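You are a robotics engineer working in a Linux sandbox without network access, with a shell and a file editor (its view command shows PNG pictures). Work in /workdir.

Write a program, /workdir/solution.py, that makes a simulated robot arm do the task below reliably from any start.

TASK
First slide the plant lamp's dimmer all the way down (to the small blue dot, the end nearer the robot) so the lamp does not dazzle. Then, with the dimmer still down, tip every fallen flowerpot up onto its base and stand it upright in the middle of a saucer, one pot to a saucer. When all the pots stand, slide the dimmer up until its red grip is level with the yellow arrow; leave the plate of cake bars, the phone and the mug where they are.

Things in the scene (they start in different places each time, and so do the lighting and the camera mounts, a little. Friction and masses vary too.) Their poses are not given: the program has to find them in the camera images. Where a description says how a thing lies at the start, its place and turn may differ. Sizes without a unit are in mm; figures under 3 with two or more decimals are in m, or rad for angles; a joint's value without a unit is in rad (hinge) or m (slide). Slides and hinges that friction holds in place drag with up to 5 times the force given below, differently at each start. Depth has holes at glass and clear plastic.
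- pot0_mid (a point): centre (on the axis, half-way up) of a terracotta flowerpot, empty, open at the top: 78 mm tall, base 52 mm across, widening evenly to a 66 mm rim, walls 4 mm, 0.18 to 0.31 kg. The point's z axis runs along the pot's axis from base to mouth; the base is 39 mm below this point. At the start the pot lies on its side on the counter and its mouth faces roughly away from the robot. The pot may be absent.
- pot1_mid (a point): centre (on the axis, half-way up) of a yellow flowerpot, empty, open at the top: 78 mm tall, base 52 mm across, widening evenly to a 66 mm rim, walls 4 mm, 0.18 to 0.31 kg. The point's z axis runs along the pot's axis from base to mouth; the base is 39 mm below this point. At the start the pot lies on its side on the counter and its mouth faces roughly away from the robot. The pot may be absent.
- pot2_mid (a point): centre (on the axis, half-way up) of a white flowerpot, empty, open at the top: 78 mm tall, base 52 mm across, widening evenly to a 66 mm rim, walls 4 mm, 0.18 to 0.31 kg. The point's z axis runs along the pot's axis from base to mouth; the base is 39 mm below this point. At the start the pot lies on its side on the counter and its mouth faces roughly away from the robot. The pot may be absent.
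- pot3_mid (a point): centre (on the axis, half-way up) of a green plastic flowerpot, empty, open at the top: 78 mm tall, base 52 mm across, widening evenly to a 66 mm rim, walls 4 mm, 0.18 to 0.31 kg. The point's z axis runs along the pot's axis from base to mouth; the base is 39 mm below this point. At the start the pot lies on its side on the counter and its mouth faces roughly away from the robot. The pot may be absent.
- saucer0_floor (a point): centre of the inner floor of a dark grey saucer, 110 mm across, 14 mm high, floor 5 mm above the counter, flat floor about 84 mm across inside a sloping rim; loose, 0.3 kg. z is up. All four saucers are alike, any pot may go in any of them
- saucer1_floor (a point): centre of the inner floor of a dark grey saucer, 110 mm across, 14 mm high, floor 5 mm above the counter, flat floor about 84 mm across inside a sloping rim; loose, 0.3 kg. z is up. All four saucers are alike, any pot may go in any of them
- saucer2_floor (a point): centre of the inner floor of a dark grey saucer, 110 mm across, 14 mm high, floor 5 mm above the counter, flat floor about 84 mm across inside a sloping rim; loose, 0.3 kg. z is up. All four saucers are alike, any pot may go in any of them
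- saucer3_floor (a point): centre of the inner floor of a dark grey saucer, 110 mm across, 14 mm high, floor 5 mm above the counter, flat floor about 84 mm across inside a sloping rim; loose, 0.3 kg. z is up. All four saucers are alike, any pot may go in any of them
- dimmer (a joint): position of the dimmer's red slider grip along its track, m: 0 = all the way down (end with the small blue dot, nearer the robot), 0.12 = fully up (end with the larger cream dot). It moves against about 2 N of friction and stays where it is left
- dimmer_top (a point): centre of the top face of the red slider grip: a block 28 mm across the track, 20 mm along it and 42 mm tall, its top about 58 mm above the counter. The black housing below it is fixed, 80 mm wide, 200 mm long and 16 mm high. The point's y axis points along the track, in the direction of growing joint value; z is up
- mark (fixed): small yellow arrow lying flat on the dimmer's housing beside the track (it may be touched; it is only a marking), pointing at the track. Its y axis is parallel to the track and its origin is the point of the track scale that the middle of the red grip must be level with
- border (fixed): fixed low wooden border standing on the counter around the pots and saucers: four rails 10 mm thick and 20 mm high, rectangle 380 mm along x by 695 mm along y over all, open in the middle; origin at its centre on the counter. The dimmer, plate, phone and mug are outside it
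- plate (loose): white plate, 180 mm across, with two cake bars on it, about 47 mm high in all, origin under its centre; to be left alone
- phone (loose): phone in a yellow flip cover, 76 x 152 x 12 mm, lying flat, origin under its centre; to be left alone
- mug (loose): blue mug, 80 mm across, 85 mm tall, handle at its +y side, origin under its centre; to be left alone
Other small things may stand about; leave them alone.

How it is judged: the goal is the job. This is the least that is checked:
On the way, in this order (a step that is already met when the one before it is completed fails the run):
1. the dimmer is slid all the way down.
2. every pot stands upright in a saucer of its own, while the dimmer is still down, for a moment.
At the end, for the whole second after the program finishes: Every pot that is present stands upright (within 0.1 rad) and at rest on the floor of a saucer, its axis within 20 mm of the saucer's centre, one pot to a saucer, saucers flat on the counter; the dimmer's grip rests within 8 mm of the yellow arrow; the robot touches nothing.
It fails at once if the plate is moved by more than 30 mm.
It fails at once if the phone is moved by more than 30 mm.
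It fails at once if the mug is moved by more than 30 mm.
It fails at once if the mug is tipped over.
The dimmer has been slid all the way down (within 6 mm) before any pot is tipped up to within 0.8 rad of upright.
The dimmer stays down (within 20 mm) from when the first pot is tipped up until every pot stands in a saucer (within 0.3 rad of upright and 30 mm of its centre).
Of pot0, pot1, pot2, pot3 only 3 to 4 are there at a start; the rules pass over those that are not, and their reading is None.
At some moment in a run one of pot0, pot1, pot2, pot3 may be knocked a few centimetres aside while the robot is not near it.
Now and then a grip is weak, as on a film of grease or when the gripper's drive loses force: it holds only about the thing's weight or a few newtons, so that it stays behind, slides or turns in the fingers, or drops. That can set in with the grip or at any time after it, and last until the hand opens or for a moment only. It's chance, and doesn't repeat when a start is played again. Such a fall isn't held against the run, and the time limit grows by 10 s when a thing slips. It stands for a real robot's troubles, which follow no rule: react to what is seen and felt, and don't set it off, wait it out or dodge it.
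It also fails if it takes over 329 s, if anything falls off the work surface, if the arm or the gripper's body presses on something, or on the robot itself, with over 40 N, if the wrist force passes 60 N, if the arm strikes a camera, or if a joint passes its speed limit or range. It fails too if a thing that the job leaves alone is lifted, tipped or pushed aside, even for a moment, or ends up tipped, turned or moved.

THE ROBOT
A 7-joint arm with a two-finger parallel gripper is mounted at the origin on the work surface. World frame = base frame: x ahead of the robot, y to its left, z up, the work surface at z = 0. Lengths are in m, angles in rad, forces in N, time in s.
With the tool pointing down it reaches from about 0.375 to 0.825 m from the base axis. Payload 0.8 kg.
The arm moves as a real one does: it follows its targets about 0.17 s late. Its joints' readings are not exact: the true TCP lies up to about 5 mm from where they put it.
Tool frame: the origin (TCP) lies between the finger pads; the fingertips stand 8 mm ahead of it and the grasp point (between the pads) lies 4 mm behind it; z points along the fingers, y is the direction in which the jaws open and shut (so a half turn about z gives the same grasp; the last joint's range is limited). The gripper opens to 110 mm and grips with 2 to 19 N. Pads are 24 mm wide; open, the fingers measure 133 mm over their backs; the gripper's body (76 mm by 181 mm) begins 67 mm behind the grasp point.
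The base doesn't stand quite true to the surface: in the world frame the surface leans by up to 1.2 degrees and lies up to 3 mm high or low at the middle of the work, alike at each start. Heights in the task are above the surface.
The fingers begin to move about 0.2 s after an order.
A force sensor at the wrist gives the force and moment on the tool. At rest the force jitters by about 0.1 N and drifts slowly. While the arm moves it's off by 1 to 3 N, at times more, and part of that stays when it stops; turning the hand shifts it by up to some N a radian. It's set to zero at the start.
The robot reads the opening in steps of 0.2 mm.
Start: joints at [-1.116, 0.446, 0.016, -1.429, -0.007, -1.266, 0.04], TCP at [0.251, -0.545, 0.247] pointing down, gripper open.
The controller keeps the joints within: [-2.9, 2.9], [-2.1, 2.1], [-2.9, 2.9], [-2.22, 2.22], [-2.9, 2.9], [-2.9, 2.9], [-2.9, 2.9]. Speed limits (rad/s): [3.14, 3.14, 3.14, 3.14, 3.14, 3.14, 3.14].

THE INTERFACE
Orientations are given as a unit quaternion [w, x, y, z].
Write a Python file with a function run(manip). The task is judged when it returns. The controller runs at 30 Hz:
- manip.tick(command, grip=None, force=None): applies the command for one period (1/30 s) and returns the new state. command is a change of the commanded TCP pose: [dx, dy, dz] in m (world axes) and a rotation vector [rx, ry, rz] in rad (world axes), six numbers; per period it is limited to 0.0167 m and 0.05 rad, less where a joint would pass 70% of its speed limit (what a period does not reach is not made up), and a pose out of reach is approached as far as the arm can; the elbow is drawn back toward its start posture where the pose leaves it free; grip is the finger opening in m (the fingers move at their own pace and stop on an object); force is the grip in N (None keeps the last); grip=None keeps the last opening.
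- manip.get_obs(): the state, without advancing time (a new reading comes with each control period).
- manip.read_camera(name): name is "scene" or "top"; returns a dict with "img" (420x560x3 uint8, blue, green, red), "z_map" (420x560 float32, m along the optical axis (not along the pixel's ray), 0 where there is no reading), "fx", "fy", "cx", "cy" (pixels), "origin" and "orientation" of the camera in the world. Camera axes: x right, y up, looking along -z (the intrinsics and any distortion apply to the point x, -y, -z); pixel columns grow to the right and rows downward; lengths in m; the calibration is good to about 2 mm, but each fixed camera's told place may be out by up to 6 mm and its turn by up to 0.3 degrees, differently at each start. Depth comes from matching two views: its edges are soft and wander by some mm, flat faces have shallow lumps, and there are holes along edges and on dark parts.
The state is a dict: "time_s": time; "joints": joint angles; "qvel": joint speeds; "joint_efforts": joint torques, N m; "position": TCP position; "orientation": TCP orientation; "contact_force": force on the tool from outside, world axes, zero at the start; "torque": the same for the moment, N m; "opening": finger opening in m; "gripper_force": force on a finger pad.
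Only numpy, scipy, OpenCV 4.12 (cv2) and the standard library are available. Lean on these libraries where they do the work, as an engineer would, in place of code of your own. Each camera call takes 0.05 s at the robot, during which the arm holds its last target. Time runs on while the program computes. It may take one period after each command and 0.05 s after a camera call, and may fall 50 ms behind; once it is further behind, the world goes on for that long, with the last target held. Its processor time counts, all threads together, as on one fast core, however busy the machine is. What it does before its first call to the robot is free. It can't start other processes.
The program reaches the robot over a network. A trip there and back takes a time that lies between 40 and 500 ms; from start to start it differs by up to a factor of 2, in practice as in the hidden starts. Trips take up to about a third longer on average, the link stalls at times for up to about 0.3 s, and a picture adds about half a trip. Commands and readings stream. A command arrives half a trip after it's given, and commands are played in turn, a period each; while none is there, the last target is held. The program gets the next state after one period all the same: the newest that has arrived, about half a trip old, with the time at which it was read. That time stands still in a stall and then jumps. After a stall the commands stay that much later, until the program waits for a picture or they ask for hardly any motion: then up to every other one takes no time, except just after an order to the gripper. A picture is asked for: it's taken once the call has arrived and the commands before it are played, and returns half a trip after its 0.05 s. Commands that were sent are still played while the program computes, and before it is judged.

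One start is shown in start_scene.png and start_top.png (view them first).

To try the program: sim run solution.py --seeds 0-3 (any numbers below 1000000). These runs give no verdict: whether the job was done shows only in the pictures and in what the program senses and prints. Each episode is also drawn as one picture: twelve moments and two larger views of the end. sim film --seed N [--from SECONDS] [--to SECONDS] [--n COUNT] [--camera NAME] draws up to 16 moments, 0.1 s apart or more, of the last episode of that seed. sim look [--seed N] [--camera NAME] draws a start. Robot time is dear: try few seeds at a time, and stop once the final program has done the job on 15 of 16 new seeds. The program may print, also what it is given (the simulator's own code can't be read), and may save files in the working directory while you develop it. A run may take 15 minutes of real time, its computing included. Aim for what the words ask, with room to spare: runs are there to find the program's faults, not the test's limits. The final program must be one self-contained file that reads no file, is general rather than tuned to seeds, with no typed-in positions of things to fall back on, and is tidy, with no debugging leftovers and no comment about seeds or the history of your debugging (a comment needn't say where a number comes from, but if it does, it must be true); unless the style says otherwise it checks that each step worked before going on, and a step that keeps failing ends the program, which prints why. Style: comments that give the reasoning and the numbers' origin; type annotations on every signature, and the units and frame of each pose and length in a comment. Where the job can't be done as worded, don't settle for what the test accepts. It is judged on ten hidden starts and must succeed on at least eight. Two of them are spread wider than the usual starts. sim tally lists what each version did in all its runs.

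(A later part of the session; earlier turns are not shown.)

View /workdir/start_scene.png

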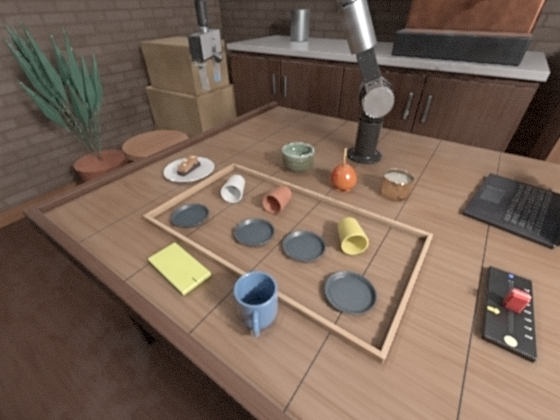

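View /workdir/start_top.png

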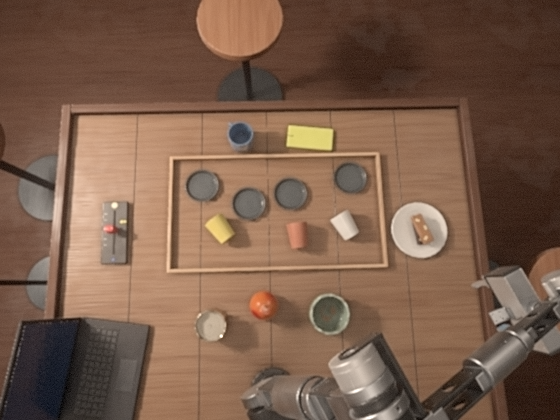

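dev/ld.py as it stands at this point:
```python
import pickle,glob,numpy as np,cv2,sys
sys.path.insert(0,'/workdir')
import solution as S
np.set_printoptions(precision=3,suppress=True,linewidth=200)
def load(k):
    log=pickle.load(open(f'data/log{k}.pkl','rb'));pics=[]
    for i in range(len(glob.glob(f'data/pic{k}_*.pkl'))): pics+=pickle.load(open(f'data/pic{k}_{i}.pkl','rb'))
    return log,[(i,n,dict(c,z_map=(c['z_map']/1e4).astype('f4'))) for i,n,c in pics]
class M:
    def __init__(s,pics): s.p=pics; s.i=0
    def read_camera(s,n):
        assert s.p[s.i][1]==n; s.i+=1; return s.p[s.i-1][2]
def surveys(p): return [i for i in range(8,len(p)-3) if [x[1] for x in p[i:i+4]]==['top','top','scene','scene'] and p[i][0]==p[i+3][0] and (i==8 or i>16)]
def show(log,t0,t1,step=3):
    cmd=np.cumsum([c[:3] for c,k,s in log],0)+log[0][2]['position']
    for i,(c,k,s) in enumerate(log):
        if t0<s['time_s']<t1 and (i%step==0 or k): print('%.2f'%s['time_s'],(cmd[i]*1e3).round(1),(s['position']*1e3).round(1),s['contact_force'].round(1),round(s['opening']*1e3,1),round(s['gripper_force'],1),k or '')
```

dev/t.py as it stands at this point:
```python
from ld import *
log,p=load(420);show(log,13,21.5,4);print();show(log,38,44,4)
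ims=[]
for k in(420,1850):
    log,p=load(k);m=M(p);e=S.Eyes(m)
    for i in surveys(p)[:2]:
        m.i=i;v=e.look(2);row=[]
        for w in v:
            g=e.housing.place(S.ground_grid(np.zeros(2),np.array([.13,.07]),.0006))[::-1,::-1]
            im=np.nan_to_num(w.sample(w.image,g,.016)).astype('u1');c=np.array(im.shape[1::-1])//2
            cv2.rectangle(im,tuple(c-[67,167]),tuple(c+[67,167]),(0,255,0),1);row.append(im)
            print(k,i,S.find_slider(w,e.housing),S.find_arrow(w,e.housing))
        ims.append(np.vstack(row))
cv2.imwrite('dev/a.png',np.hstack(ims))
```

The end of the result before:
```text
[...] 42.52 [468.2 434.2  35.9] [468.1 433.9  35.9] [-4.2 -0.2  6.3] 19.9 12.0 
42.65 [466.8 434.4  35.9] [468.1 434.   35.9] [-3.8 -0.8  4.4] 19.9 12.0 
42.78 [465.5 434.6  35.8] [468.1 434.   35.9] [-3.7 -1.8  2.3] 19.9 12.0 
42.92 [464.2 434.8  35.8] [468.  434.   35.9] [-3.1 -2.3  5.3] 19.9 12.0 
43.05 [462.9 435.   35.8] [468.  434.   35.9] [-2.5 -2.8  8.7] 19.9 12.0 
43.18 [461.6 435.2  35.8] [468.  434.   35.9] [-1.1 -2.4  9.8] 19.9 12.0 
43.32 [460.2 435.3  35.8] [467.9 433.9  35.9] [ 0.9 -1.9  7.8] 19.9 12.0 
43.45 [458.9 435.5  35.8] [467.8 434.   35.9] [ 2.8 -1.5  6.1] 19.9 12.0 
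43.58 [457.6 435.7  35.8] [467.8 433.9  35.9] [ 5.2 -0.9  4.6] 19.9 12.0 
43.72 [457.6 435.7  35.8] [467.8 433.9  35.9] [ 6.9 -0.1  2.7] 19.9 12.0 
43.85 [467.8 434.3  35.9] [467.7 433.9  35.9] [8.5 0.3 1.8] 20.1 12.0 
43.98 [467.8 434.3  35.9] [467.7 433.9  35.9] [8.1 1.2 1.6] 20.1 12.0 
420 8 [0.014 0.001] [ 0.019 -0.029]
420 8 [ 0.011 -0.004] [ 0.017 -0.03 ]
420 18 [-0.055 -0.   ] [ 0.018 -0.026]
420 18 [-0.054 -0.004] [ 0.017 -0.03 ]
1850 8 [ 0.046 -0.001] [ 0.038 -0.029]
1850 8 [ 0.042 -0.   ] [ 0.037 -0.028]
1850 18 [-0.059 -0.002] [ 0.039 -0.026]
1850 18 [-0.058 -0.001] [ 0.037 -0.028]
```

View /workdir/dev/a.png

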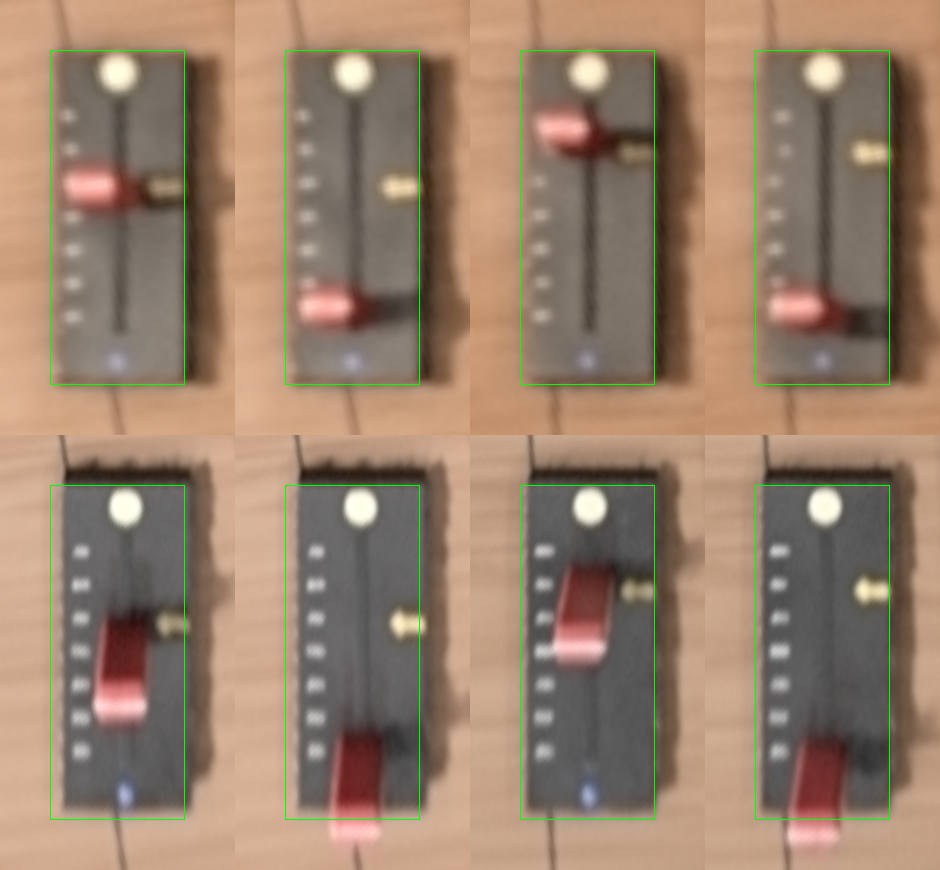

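```bash
cd /workdir; cat > dev/t.py <<'E'
from ld import *
log,p=load(1850);show(log,69,76,4)
m=M(p);e=S.Eyes(m)
def thru(pot,views):
    o=[]
    for v in views:
        L=(pot.surface()-v.origin)@v.axes;px=np.round(L[:,:2]/L[:,2:]*v.focal+v.middle).astype(int)
        d=(v.points-v.origin)@v.axes[:,2];d=cv2.erode(d,np.ones((3,3)));o.append(np.mean(d[px[:,1],px[:,0]]>L[:,2]+.012))
    return np.array(o)
for lim in (1,.03,.02,.012):
  print(lim)
  for i in surveys(p)[1::4]:
    m.i=i;v=e.look(2)
    for w in v:
        d=((w.points-w.origin)@w.axes[:,2]);w.valid&=cv2.morphologyEx(d,cv2.MORPH_GRADIENT,np.ones((3,3)))<lim
    for n in S.POT_COLOURS:
        s=S.pot_points(v,n,e.may_be_pot);f=S.fit_pot(n,s)
        if f: print('  ',i,n[0],len(s),f.centre*1e3,f.axis,np.mean(f.misfit(s)<.004).round(2),thru(f,v))
E
python3 dev/t.py
```

```text
69.12 [484.6  64.6 120.8] [484.6  64.5 120.9] [-0.1  0.9 -0.6] 97.9 0.0 
69.55 [484.6  64.6 120.5] [484.6  64.5 120.9] [ 0.   0.9 -0.6] 97.9 0.0 
69.67 [484.6  64.6 117.9] [484.6  64.5 120.9] [-0.2  0.7 -0.4] 97.9 0.0 
69.82 [484.7  64.6 113.2] [484.6  64.5 119.8] [-0.1  0.7 -0.3] 97.9 0.0 
69.96 [484.8  64.5 106.7] [484.9  64.5 117.8] [-0.3  1.  -0.4] 97.9 0.0 
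70.08 [484.8  64.5  98.8] [485.3  64.5 114. ] [-0.1  1.  -0.4] 97.9 0.0 
70.22 [484.9  64.5  89.8] [486.1  64.6 108. ] [-0.3  1.2 -0.5] 97.9 0.0 
70.36 [485.   64.4  80.2] [487.   64.7 100.2] [0.2 1.2 0.1] 97.9 0.0 
70.48 [485.1  64.4  70.3] [486.4  64.7  91.7] [ 0.1  0.9 -0.7] 97.9 0.0 
70.62 [485.2  64.4  60.5] [485.6  64.7  82. ] [-0.   0.4 -0.6] 97.9 0.0 
70.75 [485.3  64.3  51.1] [485.3  64.7  72.1] [ 0.2  0.7 -0.4] 97.9 0.0 
70.89 [485.3  64.3  42.6] [485.2  64.6  61.7] [-0.4  0.6 -0.5] 97.9 0.0 
71.03 [485.4  64.3  35.4] [485.2  64.4  52.4] [-0.6  0.6 -0.8] 97.9 0.0 
71.15 [485.4  64.2  29.7] [485.3  64.3  44.4] [ 0.2  0.9 -0.5] 97.9 0.0 
71.28 [485.5  64.2  26.1] [485.1  64.2  36.9] [ 0.2  0.6 -0.6] 97.9 0.0 
71.42 [485.5  64.2  24.7] [484.9  64.1  30.7] [-0.6  0.8 -0.6] 97.9 0.0 
71.56 [485.5  64.2  24.7] [484.7  64.   26.8] [-0.1  0.7 -0.6] 97.9 0.0 
71.65 [485.5  64.2  24.7] [484.6  63.9  25.5] [-0.2  0.8 -0.3] 97.9 0.0 {'grip': 0.0, 'force': 19.0}
71.69 [485.5  64.2  24.7] [484.6  63.9  25.2] [-0.1  0.9 -0.3] 97.9 0.0 
71.83 [485.5  64.2  24.7] [484.6  63.7  24.8] [-0.1  1.  -0.2] 97.9 0.0 
71.95 [485.5  64.2  24.7] [484.5  63.5  24.7] [-0.2  0.8 -0.3] 97.8 0.0 
72.08 [485.5  64.2  24.7] [484.3  63.7  24.6] [-0.1  0.7 -0.3] 83.7 0.0 
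72.22 [485.5  64.2  24.7] [484.2  63.8  24.6] [-0.2  1.  -0.3] 65.1 0.6 
72.36 [485.5  64.2  24.7] [484.7  63.9  24.6] [-0.3  0.8 -0.6] 62.2 18.4 
72.49 [485.5  64.2  28. ] [485.1  64.   24.6] [-0.3  0.9 -1.2] 62.2 18.4 
72.62 [485.3  64.3  48. ] [485.3  64.1  24.7] [-0.2  0.9 -1.3] 62.2 18.4 
72.76 [485.1  64.4  73.7] [484.6  64.2  26.9] [-0.5  0.6 -3.6] 62.2 18.5 
72.89 [484.9  64.5  89.9] [484.4  64.2  44.8] [-0.6  0.8 -3.8] 62.2 18.5 
73.02 [487.5  64.6  90.8] [485.1  64.3  68.1] [-0.1  0.7 -2.7] 62.2 18.5 
73.15 [498.4  64.9  90.7] [485.8  64.4  85.1] [-0.4  0.4 -1.6] 62.2 18.5 
73.29 [515.8  65.3  90.7] [488.1  64.5  89.6] [-0.6  0.4 -2.4] 62.2 18.5 
73.42 [537.9  65.6  90.6] [497.8  65.5  89.7] [-0.1  1.4 -1.9] 62.2 18.5 
73.55 [562.8  65.8  90.6] [512.9  66.   89.7] [ 0.3  0.8 -2. ] 62.2 18.5 
73.69 [588.7  65.8  90.6] [536.2  66.5  89.8] [-0.6  0.6 -2.7] 62.2 18.5 
73.82 [613.5  65.5  90.7] [562.   66.8  91.2] [-0.   0.1 -2. ] 62.2 18.5 
73.96 [635.4  65.2  90.8] [589.2  66.8  91.5] [-0.3  0.5 -1.7] 62.2 18.5 
74.08 [652.4  64.8  91. ] [612.6  66.7  91.9] [-0.6  0.3 -1.9] 62.2 18.5 
74.22 [662.6  64.5  91.3] [635.2  66.1  92.4] [ 0.4  0.9 -2.1] 62.2 18.5 
74.35 [664.8  64.5  91.5] [653.3  65.4  93. ] [-0.1  1.1 -1.8] 62.2 18.5 
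74.49 [665.2  64.5  91.7] [665.2  65.2  93.6] [-1.1  0.6 -2.2] 62.2 18.5 
74.62 [665.5  64.6  91.9] [668.8  65.2  93.9] [-0.2  1.3 -1.8] 62.2 18.5 
74.75 [665.6  64.6  92. ] [669.4  65.3  94.1] [-0.8  0.8 -2.3] 62.2 18.5 
74.88 [665.7  64.6  92. ] [669.2  65.3  94.1] [-0.2  1.1 -1.9] 62.2 18.5 
75.02 [665.7  64.6  92. ] [668.7  65.3  94.1] [-0.4  0.7 -1.7] 62.2 18.5 
75.16 [665.7  64.6  92. ] [668.5  65.2  94.3] [-0.2  0.9 -1.6] 62.2 18.5 
75.28 [665.7  64.6  92. ] [667.4  64.9  93.6] [-0.4  0.7 -1.5] 62.2 18.5 
75.42 [665.7  64.6  92. ] [666.5  64.6  92.9] [-0.5  0.9 -1.6] 62.2 18.5 
75.55 [665.7  64.6  92. ] [666.1  64.5  92.5] [-0.5  0.7 -1.7] 62.2 18.5 
75.68 [665.7  64.6  92. ] [665.8  64.4  92.3] [-0.5  0.7 -1.5] 62.2 18.5 
75.82 [665.7  64.6  92. ] [665.7  64.3  92.2] [-0.6  0.7 -1.8] 62.2 18.5 
75.95 [665.7  64.6  92. ] [665.5  64.3  92.1] [-0.4  0.6 -1.6] 62.2 18.5 
1
   18 t 335 [459.212 437.448  39.329] [-0.187  0.981 -0.044] 0.77 [0.619 0.613]
   18 y 702 [ 451.583 -113.936   28.364] [0.95  0.301 0.078] 0.91 [0.054 0.042]
   18 g 782 [ 464.475 -280.654   28.226] [ 0.875 -0.48   0.068] 0.91 [0.036 0.036]
   18 w 772 [485.569  57.641  28.356] [0.991 0.128 0.043] 0.92 [0.    0.018]
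   48 t 340 [461.588 438.753  39.486] [-0.099  0.994 -0.045] 0.77 [0.607 0.607]
   48 y 949 [654.707 -95.732  48.503] [ 0.012 -0.041  0.999] 0.84 [0.214 0.089]
   48 g 880 [ 649.948 -245.766   49.715] [ 0.016 -0.039  0.999] 0.84 [0.22  0.101]
   48 w 1087 [668.664  58.643  49.214] [-0.035 -0.026  0.999] 0.86 [0.214 0.101]
   70 t 342 [460.847 438.348  40.457] [-0.122  0.992 -0.022] 0.77 [0.607 0.619]
   70 y 943 [654.639 -95.654  50.966] [ 0.014 -0.052  0.999] 0.84 [0.232 0.131]
   70 g 889 [ 649.087 -245.356   49.078] [ 0.045 -0.043  0.998] 0.85 [0.196 0.119]
   70 w 1107 [668.285  58.971  47.778] [-0.011 -0.038  0.999] 0.86 [0.179 0.071]
0.03
   18 t 285 [460.238 437.666  38.301] [-0.14   0.986 -0.093] 0.85 [0.595 0.595]
   18 y 567 [ 451.839 -113.545   28.454] [0.947 0.31  0.08 ] 0.98 [0.048 0.042]
   18 g 676 [ 464.121 -280.506   28.281] [ 0.876 -0.477  0.073] 0.99 [0.036 0.03 ]
   18 w 644 [491.663  58.579  29.265] [0.989 0.14  0.041] 0.98 [0.048 0.042]
   48 t 294 [460.444 437.897  39.295] [-0.147  0.987 -0.059] 0.83 [0.607 0.607]
   48 y 726 [654.78  -95.746  48.701] [-0.003 -0.034  0.999] 0.97 [0.214 0.089]
   48 g 671 [ 650.027 -245.794   51.613] [-0.012 -0.01   1.   ] 0.96 [0.232 0.101]
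   48 w 856 [668.539  58.698  48.509] [-0.026 -0.028  0.999] 0.98 [0.208 0.089]
   70 t 305 [460.216 437.767  40.232] [-0.147  0.989 -0.034] 0.84 [0.625 0.613]
   70 y 727 [654.881 -95.699  51.781] [ 0.004 -0.043  0.999] 0.98 [0.25  0.131]
   70 g 699 [ 649.279 -245.503   49.185] [ 0.028 -0.022  0.999] 0.96 [0.202 0.113]
   70 w 859 [668.274  59.089  47.468] [-0.011 -0.032  0.999] 0.99 [0.179 0.071]
0.02
   18 t 241 [450.678 422.601  32.004] [-0.999  0.04  -0.029] 0.96 [0.536 0.565]
   18 y 483 [ 452.967 -113.336   28.833] [0.948 0.307 0.079] 0.99 [0.054 0.054]
   18 g 615 [ 464.866 -280.842   28.444] [ 0.873 -0.481  0.08 ] 0.99 [0.06  0.048]
   18 w 577 [491.402  58.593  29.229] [0.989 0.139 0.042] 1.0 [0.048 0.036]
   48 t 251 [458.893 415.829  58.26 ] [-0.185  0.029  0.982] 0.85 [0.714 0.726]
   48 y 620 [654.878 -95.802  47.709] [-0.002 -0.032  0.999] 0.99 [0.208 0.083]
   48 g 540 [ 650.124 -245.833   51.995] [-0.007 -0.012  1.   ] 0.99 [0.232 0.107]
   48 w 747 [668.387  58.881  47.525] [-0.025 -0.021  0.999] 0.99 [0.173 0.089]
   70 t 250 [462.418 438.186  37.973] [-0.042  0.987 -0.154] 0.91 [0.565 0.583]
   70 y 621 [654.993 -95.806  50.814] [ 0.004 -0.037  0.999] 1.0 [0.226 0.125]
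   70 g 595 [ 649.46  -245.468   50.201] [ 0.017 -0.023  1.   ] 0.98 [0.208 0.113]
   70 w 748 [668.181  59.237  47.045] [-0.006 -0.039  0.999] 1.0 [0.173 0.071]
0.012
   18 t 200 [461.814 439.254  39.228] [-0.081  0.995 -0.056] 0.94 [0.583 0.619]
   18 y 326 [ 454.248 -113.147   29.194] [0.95  0.303 0.081] 1.0 [0.071 0.065]
   18 g 525 [ 464.667 -280.899   28.606] [ 0.872 -0.482  0.087] 1.0 [0.06 0.03]
   18 w 485 [491.388  58.341  29.058] [0.989 0.142 0.045] 1.0 [0.048 0.036]
   48 t 203 [459.403 390.232  36.875] [-0.185 -0.969 -0.163] 0.93 [0.589 0.565]
   48 y 464 [655.176 -96.086  47.487] [-0.013 -0.021  1.   ] 1.0 [0.214 0.077]
   48 g 421 [ 650.435 -246.24    51.414] [-0.015  0.002  1.   ] 1.0 [0.232 0.101]
   48 w 607 [668.066  59.301  47.542] [-0.016 -0.033  0.999] 0.99 [0.173 0.083]
   70 t 207 [462.681 440.274  40.593] [-0.046  0.998 -0.037] 0.94 [0.607 0.607]
   70 y 472 [655.506 -96.224  50.653] [-0.024 -0.016  1.   ] 1.0 [0.22  0.125]
   70 g 451 [ 649.928 -245.771   50.164] [-0.001 -0.006  1.   ] 0.99 [0.208 0.119]
   70 w 586 [668.159  59.611  46.069] [-0.009 -0.04   0.999] 1.0 [0.173 0.071]
```

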